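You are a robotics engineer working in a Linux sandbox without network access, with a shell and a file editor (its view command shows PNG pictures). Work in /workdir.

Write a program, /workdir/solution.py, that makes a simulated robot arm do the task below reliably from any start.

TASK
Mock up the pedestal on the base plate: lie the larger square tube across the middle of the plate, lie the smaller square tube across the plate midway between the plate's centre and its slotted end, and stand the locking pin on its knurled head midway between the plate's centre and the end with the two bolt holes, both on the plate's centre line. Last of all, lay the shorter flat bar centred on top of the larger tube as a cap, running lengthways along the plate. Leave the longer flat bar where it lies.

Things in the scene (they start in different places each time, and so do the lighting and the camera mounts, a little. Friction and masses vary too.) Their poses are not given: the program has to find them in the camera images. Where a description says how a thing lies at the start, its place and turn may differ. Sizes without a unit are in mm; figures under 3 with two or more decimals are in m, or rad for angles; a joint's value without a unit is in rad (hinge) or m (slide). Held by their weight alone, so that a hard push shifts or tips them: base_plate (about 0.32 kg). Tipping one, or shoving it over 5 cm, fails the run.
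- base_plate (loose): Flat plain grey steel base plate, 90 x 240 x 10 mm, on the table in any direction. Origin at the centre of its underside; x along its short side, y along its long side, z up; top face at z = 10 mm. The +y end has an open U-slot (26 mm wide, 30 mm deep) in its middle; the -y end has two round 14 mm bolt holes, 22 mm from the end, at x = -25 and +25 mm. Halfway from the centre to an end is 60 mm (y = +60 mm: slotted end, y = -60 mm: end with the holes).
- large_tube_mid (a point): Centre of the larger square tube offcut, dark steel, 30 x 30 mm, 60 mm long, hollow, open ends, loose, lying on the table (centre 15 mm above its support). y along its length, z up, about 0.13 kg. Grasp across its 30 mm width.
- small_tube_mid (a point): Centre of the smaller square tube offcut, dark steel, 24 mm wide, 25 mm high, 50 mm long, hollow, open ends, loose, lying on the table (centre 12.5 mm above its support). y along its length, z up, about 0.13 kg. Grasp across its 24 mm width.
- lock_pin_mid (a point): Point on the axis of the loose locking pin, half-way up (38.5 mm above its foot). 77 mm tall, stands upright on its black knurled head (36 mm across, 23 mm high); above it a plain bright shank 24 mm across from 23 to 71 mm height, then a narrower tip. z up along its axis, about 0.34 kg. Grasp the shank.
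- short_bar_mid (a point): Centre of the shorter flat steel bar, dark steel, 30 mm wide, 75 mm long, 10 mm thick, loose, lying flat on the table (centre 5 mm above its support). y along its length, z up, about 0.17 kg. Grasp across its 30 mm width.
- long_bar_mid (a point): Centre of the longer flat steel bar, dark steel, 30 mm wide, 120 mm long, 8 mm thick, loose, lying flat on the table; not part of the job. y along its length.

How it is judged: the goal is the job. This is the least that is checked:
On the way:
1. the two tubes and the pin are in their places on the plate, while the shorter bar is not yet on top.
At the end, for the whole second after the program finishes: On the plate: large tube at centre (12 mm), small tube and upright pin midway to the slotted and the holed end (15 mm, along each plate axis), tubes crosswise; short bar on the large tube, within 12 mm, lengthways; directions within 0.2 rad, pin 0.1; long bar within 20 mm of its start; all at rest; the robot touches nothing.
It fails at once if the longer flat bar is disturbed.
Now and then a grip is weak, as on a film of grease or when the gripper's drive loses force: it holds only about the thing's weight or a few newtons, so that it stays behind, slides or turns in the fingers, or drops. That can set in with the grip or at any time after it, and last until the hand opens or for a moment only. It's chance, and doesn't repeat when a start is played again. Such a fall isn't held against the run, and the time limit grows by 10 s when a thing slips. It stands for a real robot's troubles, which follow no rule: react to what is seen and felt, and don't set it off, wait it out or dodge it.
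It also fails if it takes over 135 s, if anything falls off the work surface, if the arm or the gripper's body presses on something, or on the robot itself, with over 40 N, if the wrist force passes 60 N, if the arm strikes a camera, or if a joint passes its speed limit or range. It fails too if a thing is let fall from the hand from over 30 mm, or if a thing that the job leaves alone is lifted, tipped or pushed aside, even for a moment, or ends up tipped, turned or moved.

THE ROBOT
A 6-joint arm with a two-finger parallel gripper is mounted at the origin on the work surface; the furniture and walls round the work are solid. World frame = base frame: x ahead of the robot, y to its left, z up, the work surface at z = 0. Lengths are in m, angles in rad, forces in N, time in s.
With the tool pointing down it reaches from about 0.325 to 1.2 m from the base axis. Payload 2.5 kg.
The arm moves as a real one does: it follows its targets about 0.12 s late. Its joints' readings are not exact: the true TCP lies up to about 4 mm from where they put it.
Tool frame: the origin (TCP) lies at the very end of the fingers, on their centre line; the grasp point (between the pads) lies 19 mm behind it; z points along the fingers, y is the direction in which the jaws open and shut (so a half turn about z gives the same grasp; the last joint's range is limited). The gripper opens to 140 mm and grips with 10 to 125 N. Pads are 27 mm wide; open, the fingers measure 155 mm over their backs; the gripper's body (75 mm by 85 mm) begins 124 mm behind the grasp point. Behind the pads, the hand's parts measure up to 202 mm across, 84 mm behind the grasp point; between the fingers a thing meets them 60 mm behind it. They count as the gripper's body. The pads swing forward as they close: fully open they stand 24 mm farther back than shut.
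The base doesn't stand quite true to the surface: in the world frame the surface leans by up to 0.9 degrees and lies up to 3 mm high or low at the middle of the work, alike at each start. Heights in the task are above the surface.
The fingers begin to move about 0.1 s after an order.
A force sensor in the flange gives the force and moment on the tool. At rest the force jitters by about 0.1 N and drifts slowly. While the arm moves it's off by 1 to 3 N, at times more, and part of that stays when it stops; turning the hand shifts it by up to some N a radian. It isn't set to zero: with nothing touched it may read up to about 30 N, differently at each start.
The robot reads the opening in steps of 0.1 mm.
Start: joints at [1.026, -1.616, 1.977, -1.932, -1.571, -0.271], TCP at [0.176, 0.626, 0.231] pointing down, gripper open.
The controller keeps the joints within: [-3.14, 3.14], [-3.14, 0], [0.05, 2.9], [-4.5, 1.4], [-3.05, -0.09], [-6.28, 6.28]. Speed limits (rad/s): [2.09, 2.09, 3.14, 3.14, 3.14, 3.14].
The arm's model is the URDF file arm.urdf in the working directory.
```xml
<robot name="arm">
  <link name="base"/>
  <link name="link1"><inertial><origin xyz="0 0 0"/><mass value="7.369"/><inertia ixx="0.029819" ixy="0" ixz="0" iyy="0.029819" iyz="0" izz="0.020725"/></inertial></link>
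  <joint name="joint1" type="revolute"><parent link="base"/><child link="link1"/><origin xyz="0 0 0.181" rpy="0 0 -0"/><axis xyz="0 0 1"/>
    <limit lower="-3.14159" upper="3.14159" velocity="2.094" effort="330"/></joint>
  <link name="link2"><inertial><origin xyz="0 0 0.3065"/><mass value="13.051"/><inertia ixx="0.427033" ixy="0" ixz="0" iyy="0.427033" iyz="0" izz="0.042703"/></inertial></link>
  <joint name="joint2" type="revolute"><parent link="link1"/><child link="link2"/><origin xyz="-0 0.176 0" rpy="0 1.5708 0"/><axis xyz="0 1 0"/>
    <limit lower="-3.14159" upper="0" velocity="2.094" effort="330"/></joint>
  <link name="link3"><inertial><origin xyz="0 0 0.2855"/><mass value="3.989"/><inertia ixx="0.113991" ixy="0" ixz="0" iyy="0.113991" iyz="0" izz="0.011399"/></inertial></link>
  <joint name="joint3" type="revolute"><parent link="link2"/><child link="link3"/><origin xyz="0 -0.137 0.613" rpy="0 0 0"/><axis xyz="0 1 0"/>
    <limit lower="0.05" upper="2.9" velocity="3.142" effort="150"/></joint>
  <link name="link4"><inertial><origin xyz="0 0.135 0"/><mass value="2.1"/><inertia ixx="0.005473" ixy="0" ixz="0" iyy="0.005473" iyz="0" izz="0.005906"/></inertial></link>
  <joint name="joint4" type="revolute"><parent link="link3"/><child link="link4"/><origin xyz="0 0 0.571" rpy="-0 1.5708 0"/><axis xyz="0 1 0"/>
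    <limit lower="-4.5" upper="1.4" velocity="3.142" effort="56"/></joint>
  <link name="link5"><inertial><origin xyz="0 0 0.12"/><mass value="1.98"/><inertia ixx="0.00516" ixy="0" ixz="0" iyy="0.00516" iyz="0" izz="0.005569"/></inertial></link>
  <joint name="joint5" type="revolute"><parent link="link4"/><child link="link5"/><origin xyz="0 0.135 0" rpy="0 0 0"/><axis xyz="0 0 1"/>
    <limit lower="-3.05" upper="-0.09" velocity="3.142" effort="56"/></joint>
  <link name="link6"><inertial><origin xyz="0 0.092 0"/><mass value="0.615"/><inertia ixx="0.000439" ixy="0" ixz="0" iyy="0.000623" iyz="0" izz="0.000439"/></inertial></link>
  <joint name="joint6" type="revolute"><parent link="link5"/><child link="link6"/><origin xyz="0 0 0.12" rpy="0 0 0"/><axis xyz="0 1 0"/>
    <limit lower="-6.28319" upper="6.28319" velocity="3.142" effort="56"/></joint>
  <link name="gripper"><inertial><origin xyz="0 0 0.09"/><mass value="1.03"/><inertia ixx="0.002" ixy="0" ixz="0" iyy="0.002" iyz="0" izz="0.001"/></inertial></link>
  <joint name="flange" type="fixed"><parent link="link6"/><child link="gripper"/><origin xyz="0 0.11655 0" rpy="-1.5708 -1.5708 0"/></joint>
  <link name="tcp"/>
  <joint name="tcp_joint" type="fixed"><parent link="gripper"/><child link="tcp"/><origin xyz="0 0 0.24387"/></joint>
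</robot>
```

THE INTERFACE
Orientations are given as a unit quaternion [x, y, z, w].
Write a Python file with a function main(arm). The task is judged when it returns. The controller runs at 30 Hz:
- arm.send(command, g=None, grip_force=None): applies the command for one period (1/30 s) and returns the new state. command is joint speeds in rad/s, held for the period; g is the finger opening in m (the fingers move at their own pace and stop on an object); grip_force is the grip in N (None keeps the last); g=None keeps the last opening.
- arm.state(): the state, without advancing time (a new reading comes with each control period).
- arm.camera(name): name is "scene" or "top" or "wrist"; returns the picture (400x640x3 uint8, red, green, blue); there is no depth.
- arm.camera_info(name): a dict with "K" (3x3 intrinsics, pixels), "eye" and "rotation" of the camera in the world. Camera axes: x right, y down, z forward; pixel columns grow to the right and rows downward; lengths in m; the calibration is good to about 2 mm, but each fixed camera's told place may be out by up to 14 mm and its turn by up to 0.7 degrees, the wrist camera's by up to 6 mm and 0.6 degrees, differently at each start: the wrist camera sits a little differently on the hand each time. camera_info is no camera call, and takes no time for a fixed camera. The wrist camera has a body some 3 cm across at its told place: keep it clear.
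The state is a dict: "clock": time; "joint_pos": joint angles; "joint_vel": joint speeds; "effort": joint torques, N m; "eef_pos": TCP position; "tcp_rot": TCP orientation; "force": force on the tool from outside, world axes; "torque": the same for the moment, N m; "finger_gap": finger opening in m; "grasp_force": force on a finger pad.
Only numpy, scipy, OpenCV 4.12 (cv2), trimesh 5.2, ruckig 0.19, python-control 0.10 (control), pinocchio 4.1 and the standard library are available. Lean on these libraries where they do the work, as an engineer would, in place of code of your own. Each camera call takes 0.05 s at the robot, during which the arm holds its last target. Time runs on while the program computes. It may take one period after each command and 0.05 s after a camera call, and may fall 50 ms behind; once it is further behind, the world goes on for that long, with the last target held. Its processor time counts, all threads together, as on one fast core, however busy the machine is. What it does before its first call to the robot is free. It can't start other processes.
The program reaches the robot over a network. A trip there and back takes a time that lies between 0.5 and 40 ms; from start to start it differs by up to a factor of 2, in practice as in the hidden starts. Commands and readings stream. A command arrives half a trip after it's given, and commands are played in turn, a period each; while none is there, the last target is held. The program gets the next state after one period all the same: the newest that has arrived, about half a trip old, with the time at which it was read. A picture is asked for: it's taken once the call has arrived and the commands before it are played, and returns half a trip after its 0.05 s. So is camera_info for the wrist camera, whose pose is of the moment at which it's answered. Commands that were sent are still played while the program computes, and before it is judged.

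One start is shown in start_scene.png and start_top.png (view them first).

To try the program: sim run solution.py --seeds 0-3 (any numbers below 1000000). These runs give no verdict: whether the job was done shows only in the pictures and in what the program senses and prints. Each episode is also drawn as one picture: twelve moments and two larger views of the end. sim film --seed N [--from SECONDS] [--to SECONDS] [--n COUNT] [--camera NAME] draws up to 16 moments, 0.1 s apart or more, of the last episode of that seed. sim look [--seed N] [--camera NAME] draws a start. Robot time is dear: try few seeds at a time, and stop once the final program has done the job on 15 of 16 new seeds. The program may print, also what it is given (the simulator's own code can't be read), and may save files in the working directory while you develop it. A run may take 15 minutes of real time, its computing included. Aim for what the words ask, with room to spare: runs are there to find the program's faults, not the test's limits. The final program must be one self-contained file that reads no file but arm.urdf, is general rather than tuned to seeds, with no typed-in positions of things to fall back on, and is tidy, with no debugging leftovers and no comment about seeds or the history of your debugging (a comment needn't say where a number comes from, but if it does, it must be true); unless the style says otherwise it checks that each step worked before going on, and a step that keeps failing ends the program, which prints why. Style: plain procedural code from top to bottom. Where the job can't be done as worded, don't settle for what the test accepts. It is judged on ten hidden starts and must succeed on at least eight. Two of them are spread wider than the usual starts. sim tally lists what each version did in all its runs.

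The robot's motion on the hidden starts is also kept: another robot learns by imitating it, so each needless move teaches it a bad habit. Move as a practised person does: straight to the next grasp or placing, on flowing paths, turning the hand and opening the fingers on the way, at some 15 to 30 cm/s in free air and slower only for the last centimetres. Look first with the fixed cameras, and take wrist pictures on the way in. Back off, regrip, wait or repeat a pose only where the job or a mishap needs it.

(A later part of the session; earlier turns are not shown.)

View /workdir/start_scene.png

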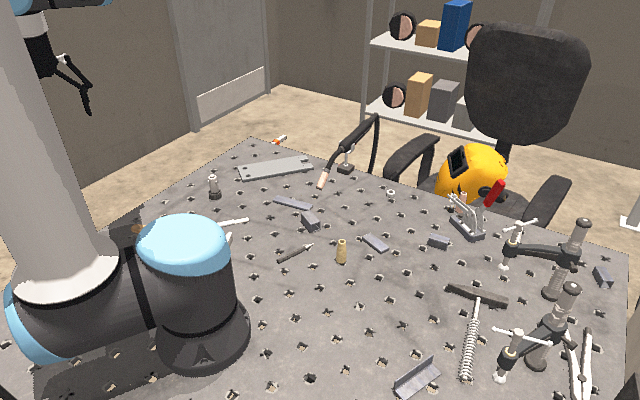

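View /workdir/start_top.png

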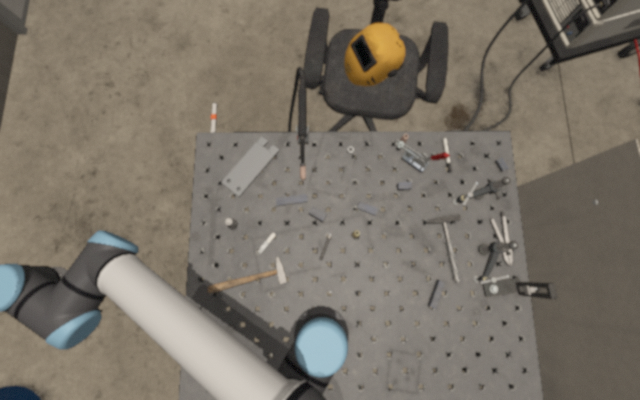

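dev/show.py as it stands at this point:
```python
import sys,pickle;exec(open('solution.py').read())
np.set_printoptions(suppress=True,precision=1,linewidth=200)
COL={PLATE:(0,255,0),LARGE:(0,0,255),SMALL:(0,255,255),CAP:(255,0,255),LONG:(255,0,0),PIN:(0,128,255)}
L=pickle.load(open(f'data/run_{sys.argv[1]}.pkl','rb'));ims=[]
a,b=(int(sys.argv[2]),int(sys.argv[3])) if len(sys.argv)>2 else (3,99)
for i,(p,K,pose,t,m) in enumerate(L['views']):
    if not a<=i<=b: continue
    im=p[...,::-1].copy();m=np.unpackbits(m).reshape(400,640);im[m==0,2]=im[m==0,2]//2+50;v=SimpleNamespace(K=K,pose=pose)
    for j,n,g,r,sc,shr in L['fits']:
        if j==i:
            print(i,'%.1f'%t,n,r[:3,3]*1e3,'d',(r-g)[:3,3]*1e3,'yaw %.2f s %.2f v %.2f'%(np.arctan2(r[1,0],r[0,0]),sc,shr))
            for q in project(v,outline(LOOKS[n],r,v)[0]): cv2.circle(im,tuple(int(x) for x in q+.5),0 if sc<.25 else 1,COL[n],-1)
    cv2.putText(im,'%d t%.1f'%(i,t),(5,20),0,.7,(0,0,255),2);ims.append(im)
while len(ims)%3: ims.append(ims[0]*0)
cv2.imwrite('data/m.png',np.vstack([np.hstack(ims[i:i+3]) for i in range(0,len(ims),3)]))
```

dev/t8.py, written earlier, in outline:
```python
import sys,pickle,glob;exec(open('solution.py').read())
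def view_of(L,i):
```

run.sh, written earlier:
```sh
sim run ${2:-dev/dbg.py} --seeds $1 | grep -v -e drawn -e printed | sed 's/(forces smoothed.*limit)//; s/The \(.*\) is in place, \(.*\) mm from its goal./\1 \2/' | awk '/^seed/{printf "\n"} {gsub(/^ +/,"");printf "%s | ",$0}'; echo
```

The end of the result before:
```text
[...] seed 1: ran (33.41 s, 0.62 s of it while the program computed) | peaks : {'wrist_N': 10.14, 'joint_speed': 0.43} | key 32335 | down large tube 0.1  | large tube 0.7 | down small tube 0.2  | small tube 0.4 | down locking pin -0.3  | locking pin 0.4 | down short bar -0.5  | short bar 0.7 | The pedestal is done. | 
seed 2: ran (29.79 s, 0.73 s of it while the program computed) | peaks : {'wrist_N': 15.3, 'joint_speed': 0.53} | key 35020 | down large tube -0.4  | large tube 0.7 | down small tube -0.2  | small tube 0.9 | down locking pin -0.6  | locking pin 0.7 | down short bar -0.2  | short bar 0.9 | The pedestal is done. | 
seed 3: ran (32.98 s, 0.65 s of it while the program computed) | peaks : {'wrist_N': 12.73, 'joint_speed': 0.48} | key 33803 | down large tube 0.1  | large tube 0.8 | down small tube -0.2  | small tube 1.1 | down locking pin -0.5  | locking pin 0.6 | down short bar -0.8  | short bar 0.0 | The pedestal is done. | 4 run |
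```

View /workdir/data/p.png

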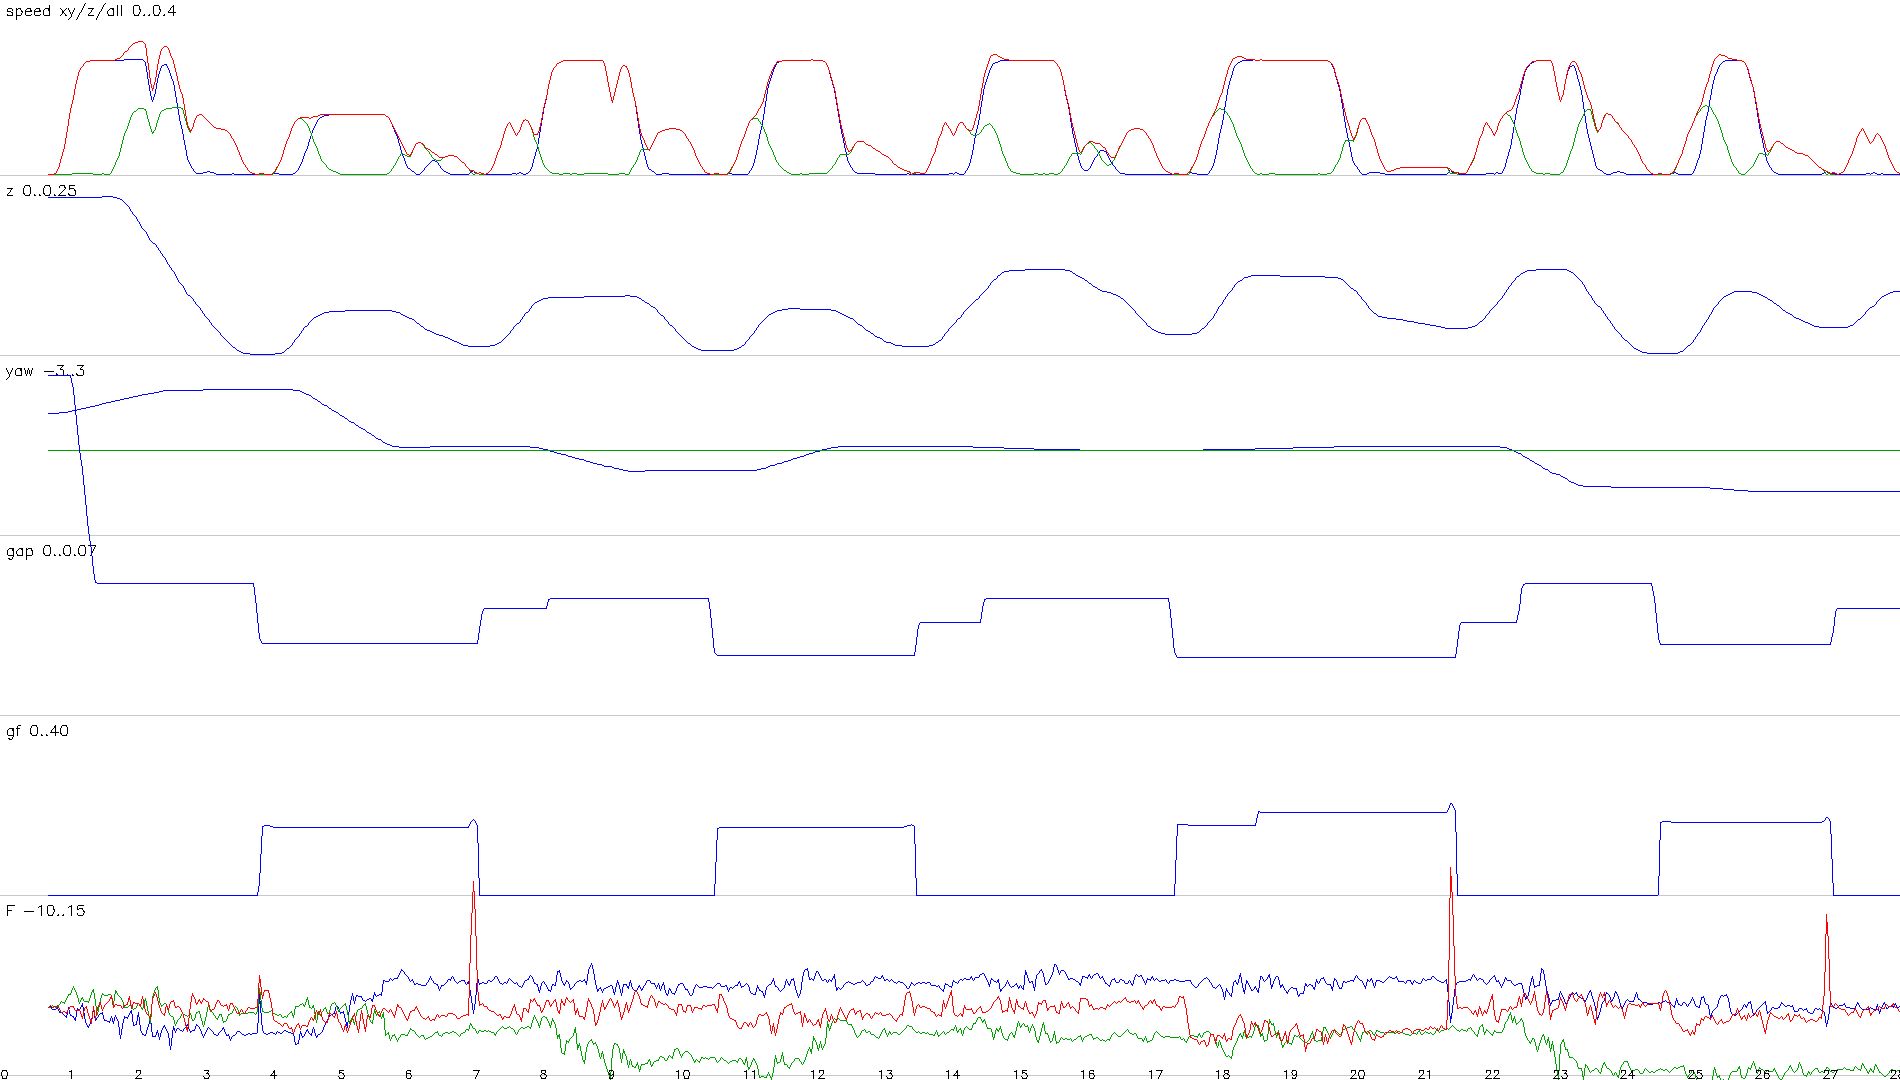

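```bash
cd /workdir; cat > dev/inj.py <<'E'

_done=set();_place=place;_st2=step;_T=[None]
def step():
    if _T[0] and bot.held and bot.now>_T[0]:
        _T[0]=None;bot.gap=0.05;_L.reclose=bot.now+0.2;h=bot.held;print('  inject drop',h.name,bot.state['eef_pos'].round(3))
    if getattr(_L,'reclose',None) and bot.now>_L.reclose: bot.gap=0;_L.reclose=None
    _st2()
def place(n):
    if n in DROP and n not in _done:
        _done.add(n)
        if n==PIN and TOPPLE:
            run_until(path_end()[0]);p=path_end()[1];s=np.sign(np.cos(p[3]))*TOPPLE
            bot.held.lifting=False;bot.glides.append(glide((0,0,-.04,0,.75*s),bot.now,1.3));run_until(bot.now+1.5);bot.held=None;bot.gap=.06;run_until(bot.now+.5)
            bot.glides.append(glide((0,0,.08,0,-.75*s),bot.now,1.3));run_until(bot.now+1.3);lost.add(n);raise Mishap('toppled')
        d=np.hypot(*(goal_of(n)-where[n])[:2,3]);_T[0]=bot.now+DROP[n]*(0.4+d/SPEED)
    _place(n)
E
mk(){ (cat dev/dbg.py dev/inj.py; echo "$1") > dev/dbg2.py; }; mk "DROP={LARGE:.5,SMALL:.8,PIN:.5,CAP:.85};TOPPLE=0"; sh dev/run.sh 1,3 dev/dbg2.py; mk "DROP={PIN:.5};TOPPLE=1"; sh dev/run.sh 2,7 dev/dbg2.py
```

```text

seed 1: stopped at 26.17 s: the force at the wrist passed 60 N (26.17 s, 4.53 s of it while the program computed) | peaks : {'wrist_N': 64.56, 'joint_speed': 0.49} | key 32335 | inject drop large tube [0.554 0.113 0.091] | At 6.5 s, large tube: it slipped out of the fingers. | down large tube -0.2  | large tube 0.6 | inject drop small tube [0.556 0.274 0.064] | At 18.4 s, small tube: it slipped out of the fingers. | At 26.2 s, large tube: the hand came down on something. | 
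seed 3: stopped at 75.69 s: the force at the wrist passed 60 N (75.69 s, 9.19 s of it while the program computed) | peaks : {'wrist_N': 64.61, 'joint_speed': 0.48} | key 33803 | inject drop large tube [0.398 0.275 0.054] | At 5.1 s, large tube: it slipped out of the fingers. | down large tube -0.0  | large tube 1.5 | inject drop small tube [0.473 0.253 0.09 ] | At 18.5 s, small tube: it slipped out of the fingers. | down small tube -0.1  | small tube 1.0 | inject drop locking pin [ 0.559 -0.026  0.116] | At 31.1 s, locking pin: it slipped out of the fingers. | plan locking pin 8.46 0.048 slant 0.8 0.16 | down locking pin -3.2 slid | locking pin 4.0 | inject drop short bar [0.49  0.215 0.117] | At 49.3 s, short bar: it slipped out of the fingers. | plan short bar 9.14 0.054 slant 0.0 0.05 | At 54.0 s, short bar: the hand came down on something. | plan short bar 6.56 0.054 slant 0.2 0.05 | down short bar 0.2  | At 61.4 s, short bar: it isn't where it was set down. | plan locking pin 6.33 0.048 slant 0.0 0.24 | down locking pin -0.0  | locking pin 0.5 | plan short bar 17.65 0.044 slant 0.0 0.07 | At 75.7 s, short bar: the hand came down on something. | 2 run | 

seed 2: ran (43.23 s, 1.09 s of it while the program computed) | peaks : {'wrist_N': 15.14, 'joint_speed': 0.61} | key 35020 | down large tube -0.5  | large tube 0.7 | At 12.4 s, small tube: the grip was weak. | down small tube -0.2  | small tube 0.6 | At 26.4 s, locking pin: toppled. | plan locking pin 8.46 0.048 slant 0.8 0.17 | down locking pin -3.0  | locking pin 4.1 | down short bar -0.1  | short bar 0.9 | The pedestal is done. | 
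seed 7: ran (42.06 s, 1.27 s of it while the program computed) | peaks : {'wrist_N': 14.55, 'joint_speed': 0.4} | key 35906 | down large tube -0.2  | large tube 0.8 | down small tube 0.1  | small tube 0.6 | At 22.0 s, locking pin: toppled. | plan locking pin 8.46 0.048 slant 0.8 0.21 | down locking pin -3.0 slid | locking pin 4.1 | down short bar -0.6  | short bar 0.4 | The pedestal is done. | 2 run |
```

```bash
cd /workdir; sed -i "s/if j==i:/if j==i and (sc>.25 or len([1 for f in L['fits'] if f[0]==i])<9):/" dev/show.py; python3 dev/show.py 32335 8 13 | tail -40; cp data/m.png data/m1.png; python3 dev/show.py 33803 16 40 | awk '$(NF-2)>0.3' | tail -90
```

View /workdir/data/m1.png

View /workdir/data/m.png

```text
11 20.7 small tube [775.6 237.   25. ] d [0. 0. 0.] yaw -0.19 s 0.31 v 0.81
11 20.7 small tube [775.6 237.   25. ] d [0. 0. 0.] yaw -0.19 s 0.31 v 0.81
11 20.7 small tube [739.6 331.2  12.5] d [-19.   7.   0.] yaw 0.00 s 0.27 v 1.00
11 20.7 small tube [739.6 331.2  12.5] d [0. 0. 0.] yaw 0.00 s 0.27 v 1.00
11 20.7 small tube [739.6 331.2  12.5] d [0. 0. 0.] yaw 0.01 s 0.27 v 1.00
11 20.7 small tube [726.4 108.9  12.5] d [ 17.8 -15.2   0. ] yaw -1.62 s 0.31 v 0.88
11 20.7 small tube [726.4 108.9  12.5] d [0. 0. 0.] yaw -1.62 s 0.31 v 0.88
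11 20.7 small tube [726.4 108.9  12.5] d [0. 0. 0.] yaw -1.62 s 0.31 v 0.88
11 20.7 small tube [732.8 122.1  25. ] d [24.2 -2.   0. ] yaw -0.21 s 0.26 v 0.95
11 20.7 small tube [732.8 122.1  25. ] d [0. 0. 0.] yaw -0.21 s 0.26 v 0.95
11 20.7 small tube [732.8 122.1  25. ] d [0. 0. 0.] yaw -0.21 s 0.26 v 0.95
11 20.7 small tube [739.5 447.5  12.5] d [30.9 23.4  0. ] yaw 0.01 s 0.35 v 1.00
11 20.7 small tube [739.5 447.5  12.5] d [0. 0. 0.] yaw 0.01 s 0.35 v 1.00
11 20.7 small tube [739.5 447.5  12.5] d [0. 0. 0.] yaw 0.01 s 0.35 v 1.00
11 20.7 small tube [686.6 406.1  25. ] d [-22. -18.   0.] yaw 1.18 s 0.29 v 1.00
11 20.7 small tube [685.7 401.8  35. ] d [-1.  -4.3  0. ] yaw 1.16 s 0.28 v 1.00
11 20.7 small tube [685.7 401.8  35. ] d [0. 0. 0.] yaw 1.16 s 0.28 v 1.00
11 20.7 small tube [739.6 189.6  12.5] d [-19.   15.5   0. ] yaw -0.01 s 0.28 v 1.00
11 20.7 small tube [739.6 189.6  12.5] d [0. 0. 0.] yaw -0.01 s 0.28 v 1.00
11 20.7 small tube [739.6 189.6  12.5] d [0. 0. 0.] yaw -0.01 s 0.28 v 1.00
11 20.7 small tube [778.  403.1  12.5] d [19.4 29.   0. ] yaw -1.61 s 0.38 v 1.00
11 20.7 small tube [778.  403.1  12.5] d [0. 0. 0.] yaw -1.61 s 0.38 v 1.00
11 20.7 small tube [778.  403.1  12.5] d [0. 0. 0.] yaw -1.61 s 0.38 v 1.00
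11 20.7 small tube [783.4 393.4  25. ] d [24.8 19.3  0. ] yaw 1.58 s 0.29 v 1.00
11 20.7 small tube [783.4 393.4  25. ] d [0. 0. 0.] yaw 1.58 s 0.29 v 1.00
11 20.7 small tube [783.4 393.4  25. ] d [0. 0. 0.] yaw 1.58 s 0.29 v 1.00
11 20.7 small tube [738.5 121.3  12.5] d [-20.1  -2.8   0. ] yaw -0.10 s 0.32 v 0.95
11 20.7 small tube [738.5 121.3  12.5] d [0. 0. 0.] yaw -0.10 s 0.32 v 0.95
11 20.7 small tube [738.5 121.3  12.5] d [0. 0. 0.] yaw -0.10 s 0.32 v 0.95
11 20.7 small tube [732.9 122.2  25. ] d [-25.7  -1.9   0. ] yaw -0.12 s 0.26 v 0.93
11 20.7 small tube [732.9 122.2  25. ] d [0. 0. 0.] yaw -0.12 s 0.26 v 0.93
11 20.7 small tube [732.9 122.2  25. ] d [0. 0. 0.] yaw -0.12 s 0.26 v 0.93
11 20.7 small tube [778.  403.2  12.5] d [ 19.4 -21.    0. ] yaw -1.61 s 0.38 v 1.00
11 20.7 small tube [778.  403.2  12.5] d [0. 0. 0.] yaw -1.61 s 0.38 v 1.00
11 20.7 small tube [778.  403.2  12.5] d [0. 0. 0.] yaw -1.61 s 0.38 v 1.00
11 20.7 small tube [734.3 446.3  25. ] d [-24.3  22.1   0. ] yaw 1.56 s 0.32 v 1.00
11 20.7 small tube [734.3 446.3  25. ] d [0. 0. 0.] yaw 1.56 s 0.32 v 1.00
11 20.7 small tube [734.3 446.3  25. ] d [0. 0. 0.] yaw 1.56 s 0.32 v 1.00
12 24.9 large tube [626.4 316.2  25. ] d [-1.7 -3.4  0. ] yaw -1.90 s 0.26 v 1.00
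12 24.9 large tube [647.4 343.4  25. ] d [19.3 23.7  0. ] yaw -1.94 s 0.36 v 0.86
18 33.2 base plate [498.  303.9   5. ] d [-2.9  0.7  0. ] yaw 0.52 s 0.49 v 1.00
18 33.2 large tube [498.5 305.   25. ] d [-2.8  1.3  0. ] yaw -1.08 s 0.61 v 1.00
18 33.2 small tube [469.1 357.   22.5] d [-2.7  1.1  0. ] yaw -1.03 s 0.56 v 1.00
18 33.2 locking pin [555.1  59.8  15.9] d [  7.4 -29.2   0. ] yaw -1.81 s 0.48 v 1.00
18 33.2 locking pin [567.5  57.4  15.9] d [12.4 -2.4  0. ] yaw -1.77 s 0.51 v 1.00
18 33.2 locking pin [567.8  57.4  15.9] d [0.3 0.  0. ] yaw -1.76 s 0.51 v 1.00
18 33.2 locking pin [568.1  71.1  38.5] d [ 20.4 -17.9   0. ] yaw 0.00 s 0.37 v 1.00
18 33.2 locking pin [567.8  71.1  38.5] d [-0.3  0.   0. ] yaw 0.00 s 0.37 v 1.00
18 33.2 locking pin [567.8  71.1  38.5] d [0. 0. 0.] yaw 0.00 s 0.37 v 1.00
18 33.2 locking pin [516.1  96.3  15.9] d [18.4  7.4  0. ] yaw 0.41 s 0.56 v 1.00
18 33.2 locking pin [516.1  96.3  15.9] d [0. 0. 0.] yaw 0.41 s 0.56 v 1.00
18 33.2 locking pin [516.1  96.3  15.9] d [0. 0. 0.] yaw 0.41 s 0.56 v 1.00
18 33.2 locking pin [526.9  66.6  38.5] d [ 29.2 -22.4   0. ] yaw 0.00 s 0.32 v 1.00
18 33.2 locking pin [526.9  66.6  38.5] d [0. 0. 0.] yaw 0.00 s 0.32 v 1.00
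18 33.2 locking pin [526.9  66.6  38.5] d [0. 0. 0.] yaw 0.00 s 0.32 v 1.00
18 33.2 locking pin [556.3  59.   15.9] d [ 8.6 20.   0. ] yaw -1.80 s 0.49 v 1.00
18 33.2 locking pin [567.7  57.3  15.9] d [11.4 -1.7  0. ] yaw -1.77 s 0.51 v 1.00
18 33.2 locking pin [567.7  57.3  15.9] d [0. 0. 0.] yaw -1.77 s 0.51 v 1.00
18 33.2 locking pin [527.7  63.2  38.5] d [-20.   24.3   0. ] yaw 0.00 s 0.31 v 1.00
18 33.2 locking pin [527.7  63.2  38.5] d [0. 0. 0.] yaw 0.00 s 0.31 v 1.00
18 33.2 locking pin [527.7  63.2  38.5] d [0. 0. 0.] yaw 0.00 s 0.31 v 1.00
18 33.2 locking pin [520.4 117.6  15.9] d [-27.3 -21.3   0. ] yaw 2.99 s 0.38 v 1.00
18 33.2 locking pin [520.6 117.6  15.9] d [0.3 0.  0. ] yaw 3.00 s 0.38 v 1.00
18 33.2 locking pin [520.4 117.6  15.9] d [-0.3  0.   0. ] yaw 3.00 s 0.38 v 1.00
18 33.2 locking pin [577.3  81.9  15.9] d [-20.4  -7.    0. ] yaw 1.62 s 0.37 v 1.00
18 33.2 locking pin [577.   81.9  15.9] d [-0.3  0.   0. ] yaw 1.61 s 0.37 v 1.00
18 33.2 locking pin [577.3  81.9  15.9] d [0.3 0.  0. ] yaw 1.62 s 0.37 v 1.00
18 33.2 locking pin [579.   68.7  38.5] d [-18.7 -20.3   0. ] yaw 0.00 s 0.32 v 1.00
18 33.2 locking pin [568.1  71.1  38.5] d [-11.    2.4   0. ] yaw 0.00 s 0.37 v 1.00
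18 33.2 locking pin [568.1  71.1  38.5] d [0. 0. 0.] yaw 0.00 s 0.37 v 1.00
19 35.9 locking pin [519.9  92.9  15.9] d [ 3.8 -3.4  0. ] yaw 0.38 s 0.51 v 1.00
20 40.1 base plate [500.8 303.1   5. ] d [ 2.7 -0.8  0. ] yaw 0.53 s 0.34 v 0.58
21 42.5 locking pin [533.1 247.8  48.5] d [ 2.1 -3.4  0. ] yaw 0.53 s 0.52 v 0.64
23 45.1 short bar [ 441.6 -301.     5. ] d [-1.5 13.3  0. ] yaw 0.45 s 0.58 v 1.00
25 51.5 base plate [502.8 300.7   5. ] d [ 2.  -2.4  0. ] yaw 0.52 s 0.38 v 0.90
25 51.5 locking pin [534.8 245.7  48.5] d [ 1.7 -2.1  0. ] yaw 0.53 s 0.49 v 0.70
25 51.5 small tube [472.5 353.5  22.5] d [ 3.4 -3.4  0. ] yaw -1.04 s 0.60 v 1.00
25 51.5 short bar [486.9 320.3  45. ] d [-11.5  17.8   0. ] yaw 1.52 s 0.44 v 0.89
25 51.5 short bar [489.1 319.9  39.6] d [ 2.3 -0.4  0. ] yaw 1.59 s 0.44 v 0.90
25 51.5 short bar [489.1 319.9  39.6] d [0. 0. 0.] yaw 1.59 s 0.44 v 0.90
25 51.5 short bar [486.5 320.4  45. ] d [12.1 13.4  0. ] yaw -1.52 s 0.37 v 0.92
25 51.5 short bar [489.5 319.8  38. ] d [ 3.  -0.7  0. ] yaw -1.56 s 0.44 v 0.90
25 51.5 short bar [487.6 256.8  15. ] d [-10.8   4.3   0. ] yaw -0.77 s 0.51 v 1.00
25 51.5 short bar [487.6 256.8  15. ] d [0. 0. 0.] yaw -0.76 s 0.51 v 1.00
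25 51.5 short bar [487.6 256.8  15. ] d [0. 0. 0.] yaw -0.76 s 0.51 v 1.00
25 51.5 short bar [494.2 317.5  15. ] d [ -4.2 -35.    0. ] yaw 1.50 s 0.40 v 0.90
25 51.5 short bar [502.4 319.5  45. ] d [8.2 2.  0. ] yaw 1.51 s 0.45 v 0.96
25 51.5 short bar [502.4 319.5  45. ] d [0. 0. 0.] yaw 1.51 s 0.45 v 0.96
25 51.5 short bar [521.6 317.5  15. ] d [-26.8  15.    0. ] yaw -1.58 s 0.34 v 1.00
25 51.5 short bar [510.6 318.8  45. ] d [-11.    1.3   0. ] yaw -1.64 s 0.35 v 1.00
25 51.5 short bar [505.1 319.4  45. ] d [-5.5  0.6  0. ] yaw -1.61 s 0.37 v 0.99
26 53.4 short bar [484.4 258.5  15. ] d [-3.2  1.7  0. ] yaw -0.74 s 0.50 v 1.00
27 56.1 base plate [499.1 302.8   5. ] d [-3.6  2.1  0. ] yaw 0.52 s 0.45 v 1.00
27 56.1 locking pin [535.5 248.8  48.5] d [0.7 3.2 0. ] yaw 0.53 s 0.56 v 1.00
27 56.1 small tube [469.4 354.9  22.5] d [-3.1  1.3  0. ] yaw -1.03 s 0.58 v 1.00
27 56.1 short bar [483.7 259.1  15. ] d [-0.7  0.6  0. ] yaw -0.75 s 0.59 v 1.00
27 56.1 short bar [483.7 259.1  15. ] d [0. 0. 0.] yaw -0.75 s 0.59 v 1.00
27 56.1 short bar [483.7 259.1  15. ] d [0. 0. 0.] yaw -0.75 s 0.59 v 1.00
28 57.0 short bar [484.3 259.4  15. ] d [0.5 0.3 0. ] yaw -0.76 s 0.55 v 1.00
31 63.4 base plate [502.6 300.8   5. ] d [ 0.  -0.3  0. ] yaw 0.52 s 0.38 v 0.91
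31 63.4 locking pin [540.  246.4  48.5] d [ 4.5 -2.4  0. ] yaw 0.53 s 0.48 v 0.66
31 63.4 small tube [473.1 353.7  22.5] d [ 3.7 -1.2  0. ] yaw -1.04 s 0.59 v 1.00
31 63.4 short bar [486.4 320.7  45. ] d [-12.1  15.7   0. ] yaw -1.62 s 0.42 v 0.89
31 63.4 short bar [489.4 320.1  38. ] d [ 3.  -0.7  0. ] yaw -1.56 s 0.42 v 0.87
31 63.4 short bar [489.2 320.1  39.6] d [-0.2  0.   0. ] yaw -1.56 s 0.41 v 0.87
31 63.4 short bar [497.3 253.   15. ] d [-1.2 -2.   0. ] yaw 0.01 s 0.52 v 1.00
31 63.4 short bar [495.3 250.9  29.2] d [-2.  -2.1  0. ] yaw 0.10 s 0.45 v 1.00
31 63.4 short bar [495.3 250.9  29.2] d [0. 0. 0.] yaw 0.10 s 0.45 v 1.00
31 63.4 short bar [488.8 323.4  40. ] d [ -9.7 -31.6   0. ] yaw 1.41 s 0.31 v 0.82
31 63.4 short bar [489.5 320.   38. ] d [ 0.7 -3.4  0. ] yaw 1.58 s 0.42 v 0.87
31 63.4 short bar [489.2 320.   39.6] d [-0.2  0.   0. ] yaw 1.58 s 0.41 v 0.87
31 63.4 short bar [524.6 317.8  15. ] d [-23.9  12.8   0. ] yaw -1.58 s 0.32 v 1.00
31 63.4 short bar [509.7 319.9  43.3] d [-14.9   2.1   0. ] yaw -1.73 s 0.34 v 1.00
31 63.4 short bar [515.2 319.3  45. ] d [ 5.5 -0.7  0. ] yaw -1.64 s 0.34 v 1.00
31 63.4 short bar [565.7 246.7  15. ] d [17.2 -8.3  0. ] yaw 0.50 s 0.32 v 0.61
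31 63.4 short bar [565.7 246.7  15. ] d [0. 0. 0.] yaw 0.50 s 0.32 v 0.61
31 63.4 short bar [565.7 246.7  15. ] d [0. 0. 0.] yaw 0.50 s 0.32 v 0.61
31 63.4 short bar [499.2 240.5   5. ] d [ 0.7 35.5  0. ] yaw 0.00 s 0.38 v 1.00
31 63.4 short bar [497.2 252.9  15. ] d [-2.  12.4  0. ] yaw 0.01 s 0.52 v 1.00
31 63.4 short bar [495.1 251.   28.6] d [-2.1 -1.9  0. ] yaw 0.08 s 0.45 v 1.00
31 63.4 short bar [487.4 386.3   5. ] d [-11.1 -18.8   0. ] yaw 0.54 s 0.32 v 0.79
31 63.4 short bar [569.6 243.4   5. ] d [-28.9 -11.6   0. ] yaw 0.48 s 0.32 v 0.63
31 63.4 short bar [565.7 246.6  15. ] d [-3.9  3.2  0. ] yaw 0.50 s 0.32 v 0.61
31 63.4 short bar [565.7 246.6  15. ] d [0. 0. 0.] yaw 0.50 s 0.32 v 0.61
31 63.4 short bar [583.3 466.2   5. ] d [-9.9  0.   0. ] yaw -1.58 s 0.31 v 1.00
31 63.4 short bar [583.3 466.2   5. ] d [0. 0. 0.] yaw -1.58 s 0.31 v 1.00
32 70.4 locking pin [539.  247.1  48.5] d [-1.   0.7  0. ] yaw 0.53 s 0.65 v 1.00
33 72.7 base plate [501.6 302.1   5. ] d [-1.   1.2  0. ] yaw 0.52 s 0.35 v 0.55
34 74.1 locking pin [531.2 250.4  48.5] d [-0.3  0.4  0. ] yaw 0.52 s 0.61 v 0.90
35 75.3 short bar [494.8 252.5  29.2] d [-0.3  1.4  0. ] yaw 0.06 s 0.46 v 0.77
```

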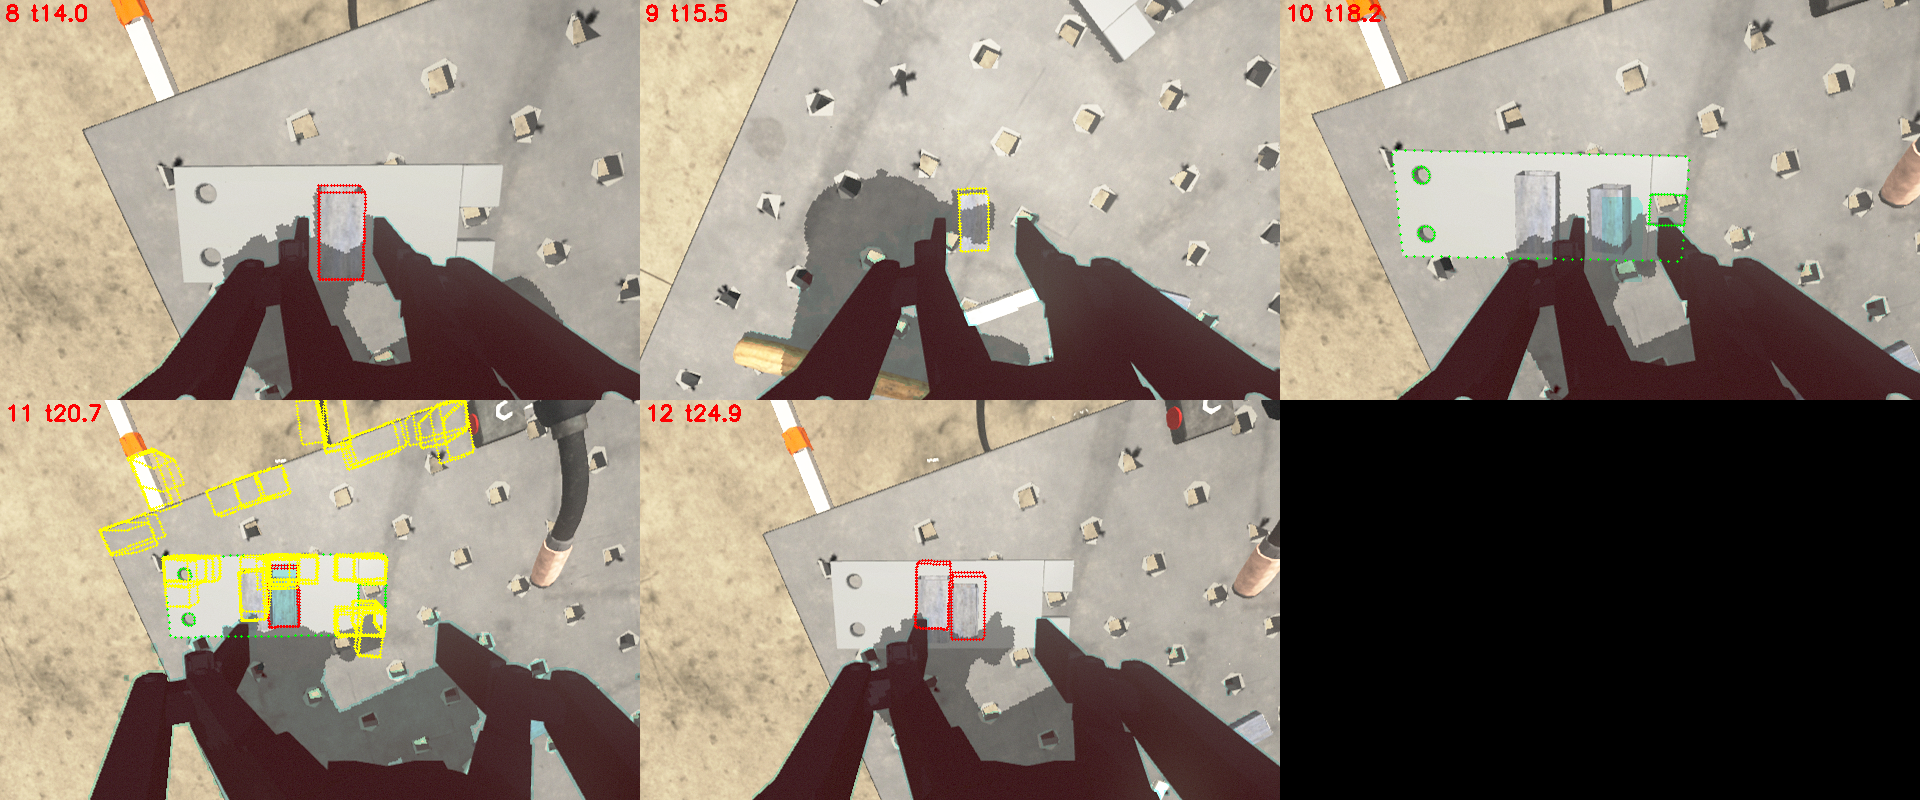

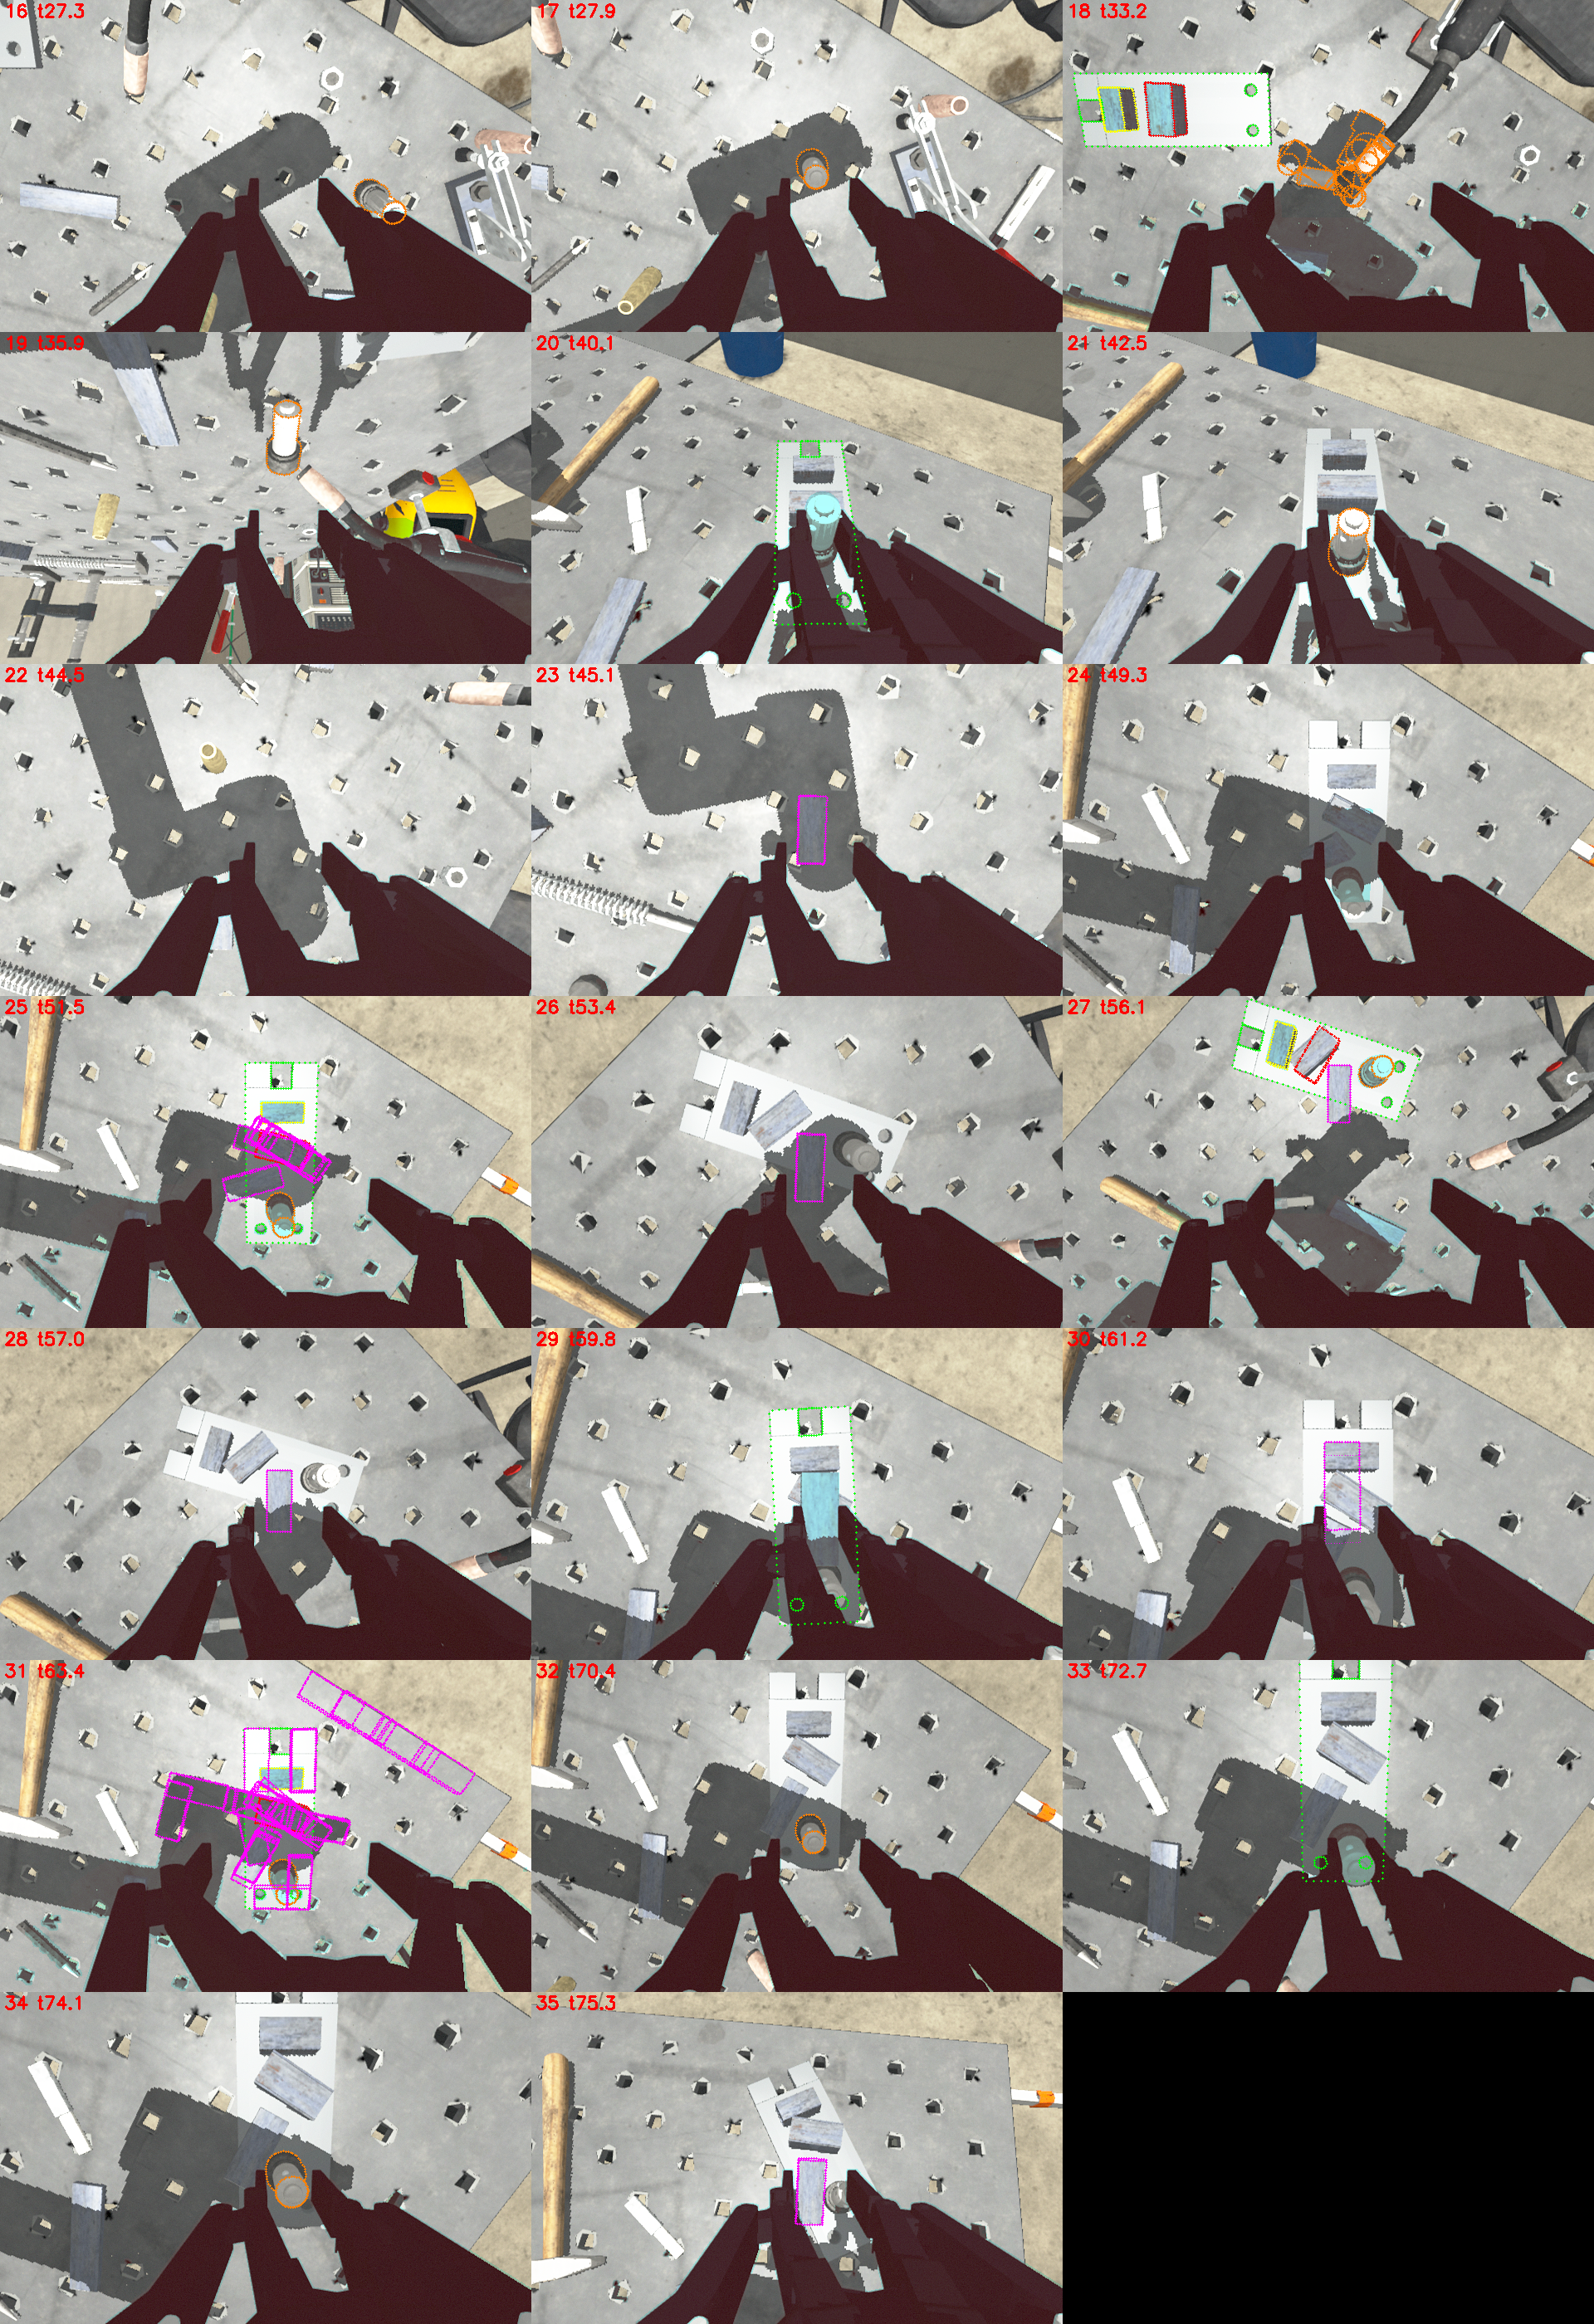

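```bash
cd /workdir; cat > dev/t9.py <<'E'
import sys;sys.path.insert(0,'dev')
from t8 import *
import collections
R=collections.defaultdict(list)
for f in sorted(glob.glob('data/run_*')):
    L=pickle.load(open(f,'rb'))
    if len(L['fits'])>60: continue
    for i,n,g,r,s,sh in L['fits']:
        if r[2,3]>.055 or sh<.4: continue
        if n==PIN: x=fit(LOOKS[n],g,view_of(L,i),.012,0);s=x.score
        R[n,r[2,3]>SIZE[n][2]/2+.003,sh>.7].append(s)
for k in sorted(R): print(k,len(R[k]),np.sort(R[k])[:7],np.median(R[k]).round(2))
E
python3 dev/t9.py
```

```text
('base plate', np.False_, np.False_) 13 [0.27 0.28 0.32 0.33 0.34 0.36 0.37] 0.37
('base plate', np.False_, np.True_) 41 [0.3  0.31 0.32 0.33 0.33 0.33 0.35] 0.4
('large tube', np.False_, np.False_) 1 [0.38] 0.38
('large tube', np.False_, np.True_) 23 [0.44 0.45 0.5  0.5  0.51 0.52 0.52] 0.54
('large tube', np.True_, np.True_) 14 [0.37 0.4  0.42 0.43 0.44 0.46 0.46] 0.47
('locking pin', np.False_, np.False_) 3 [0.52 0.53 0.54] 0.53
('locking pin', np.False_, np.True_) 61 [0.13 0.16 0.18 0.18 0.21 0.21 0.21] 0.41
('locking pin', np.True_, np.False_) 2 [0.4  0.49] 0.45
('locking pin', np.True_, np.True_) 9 [0.45 0.46 0.46 0.46 0.48 0.49 0.59] 0.48
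('long bar', np.False_, np.False_) 8 [0.38 0.47 0.47 0.52 0.53 0.53 0.54] 0.53
('long bar', np.False_, np.True_) 10 [0.5  0.5  0.52 0.52 0.54 0.59 0.59] 0.56
('short bar', np.False_, np.False_) 8 [0.38 0.39 0.41 0.42 0.43 0.47 0.48] 0.43
('short bar', np.False_, np.True_) 24 [0.46 0.49 0.49 0.49 0.5  0.52 0.52] 0.55
('short bar', np.True_, np.True_) 11 [0.44 0.44 0.45 0.45 0.46 0.48 0.48] 0.48
('small tube', np.False_, np.False_) 2 [0.51 0.55] 0.53
('small tube', np.False_, np.True_) 25 [0.42 0.51 0.52 0.52 0.53 0.54 0.57] 0.6
('small tube', np.True_, np.True_) 13 [0.49 0.55 0.55 0.56 0.57 0.57 0.57] 0.57
```

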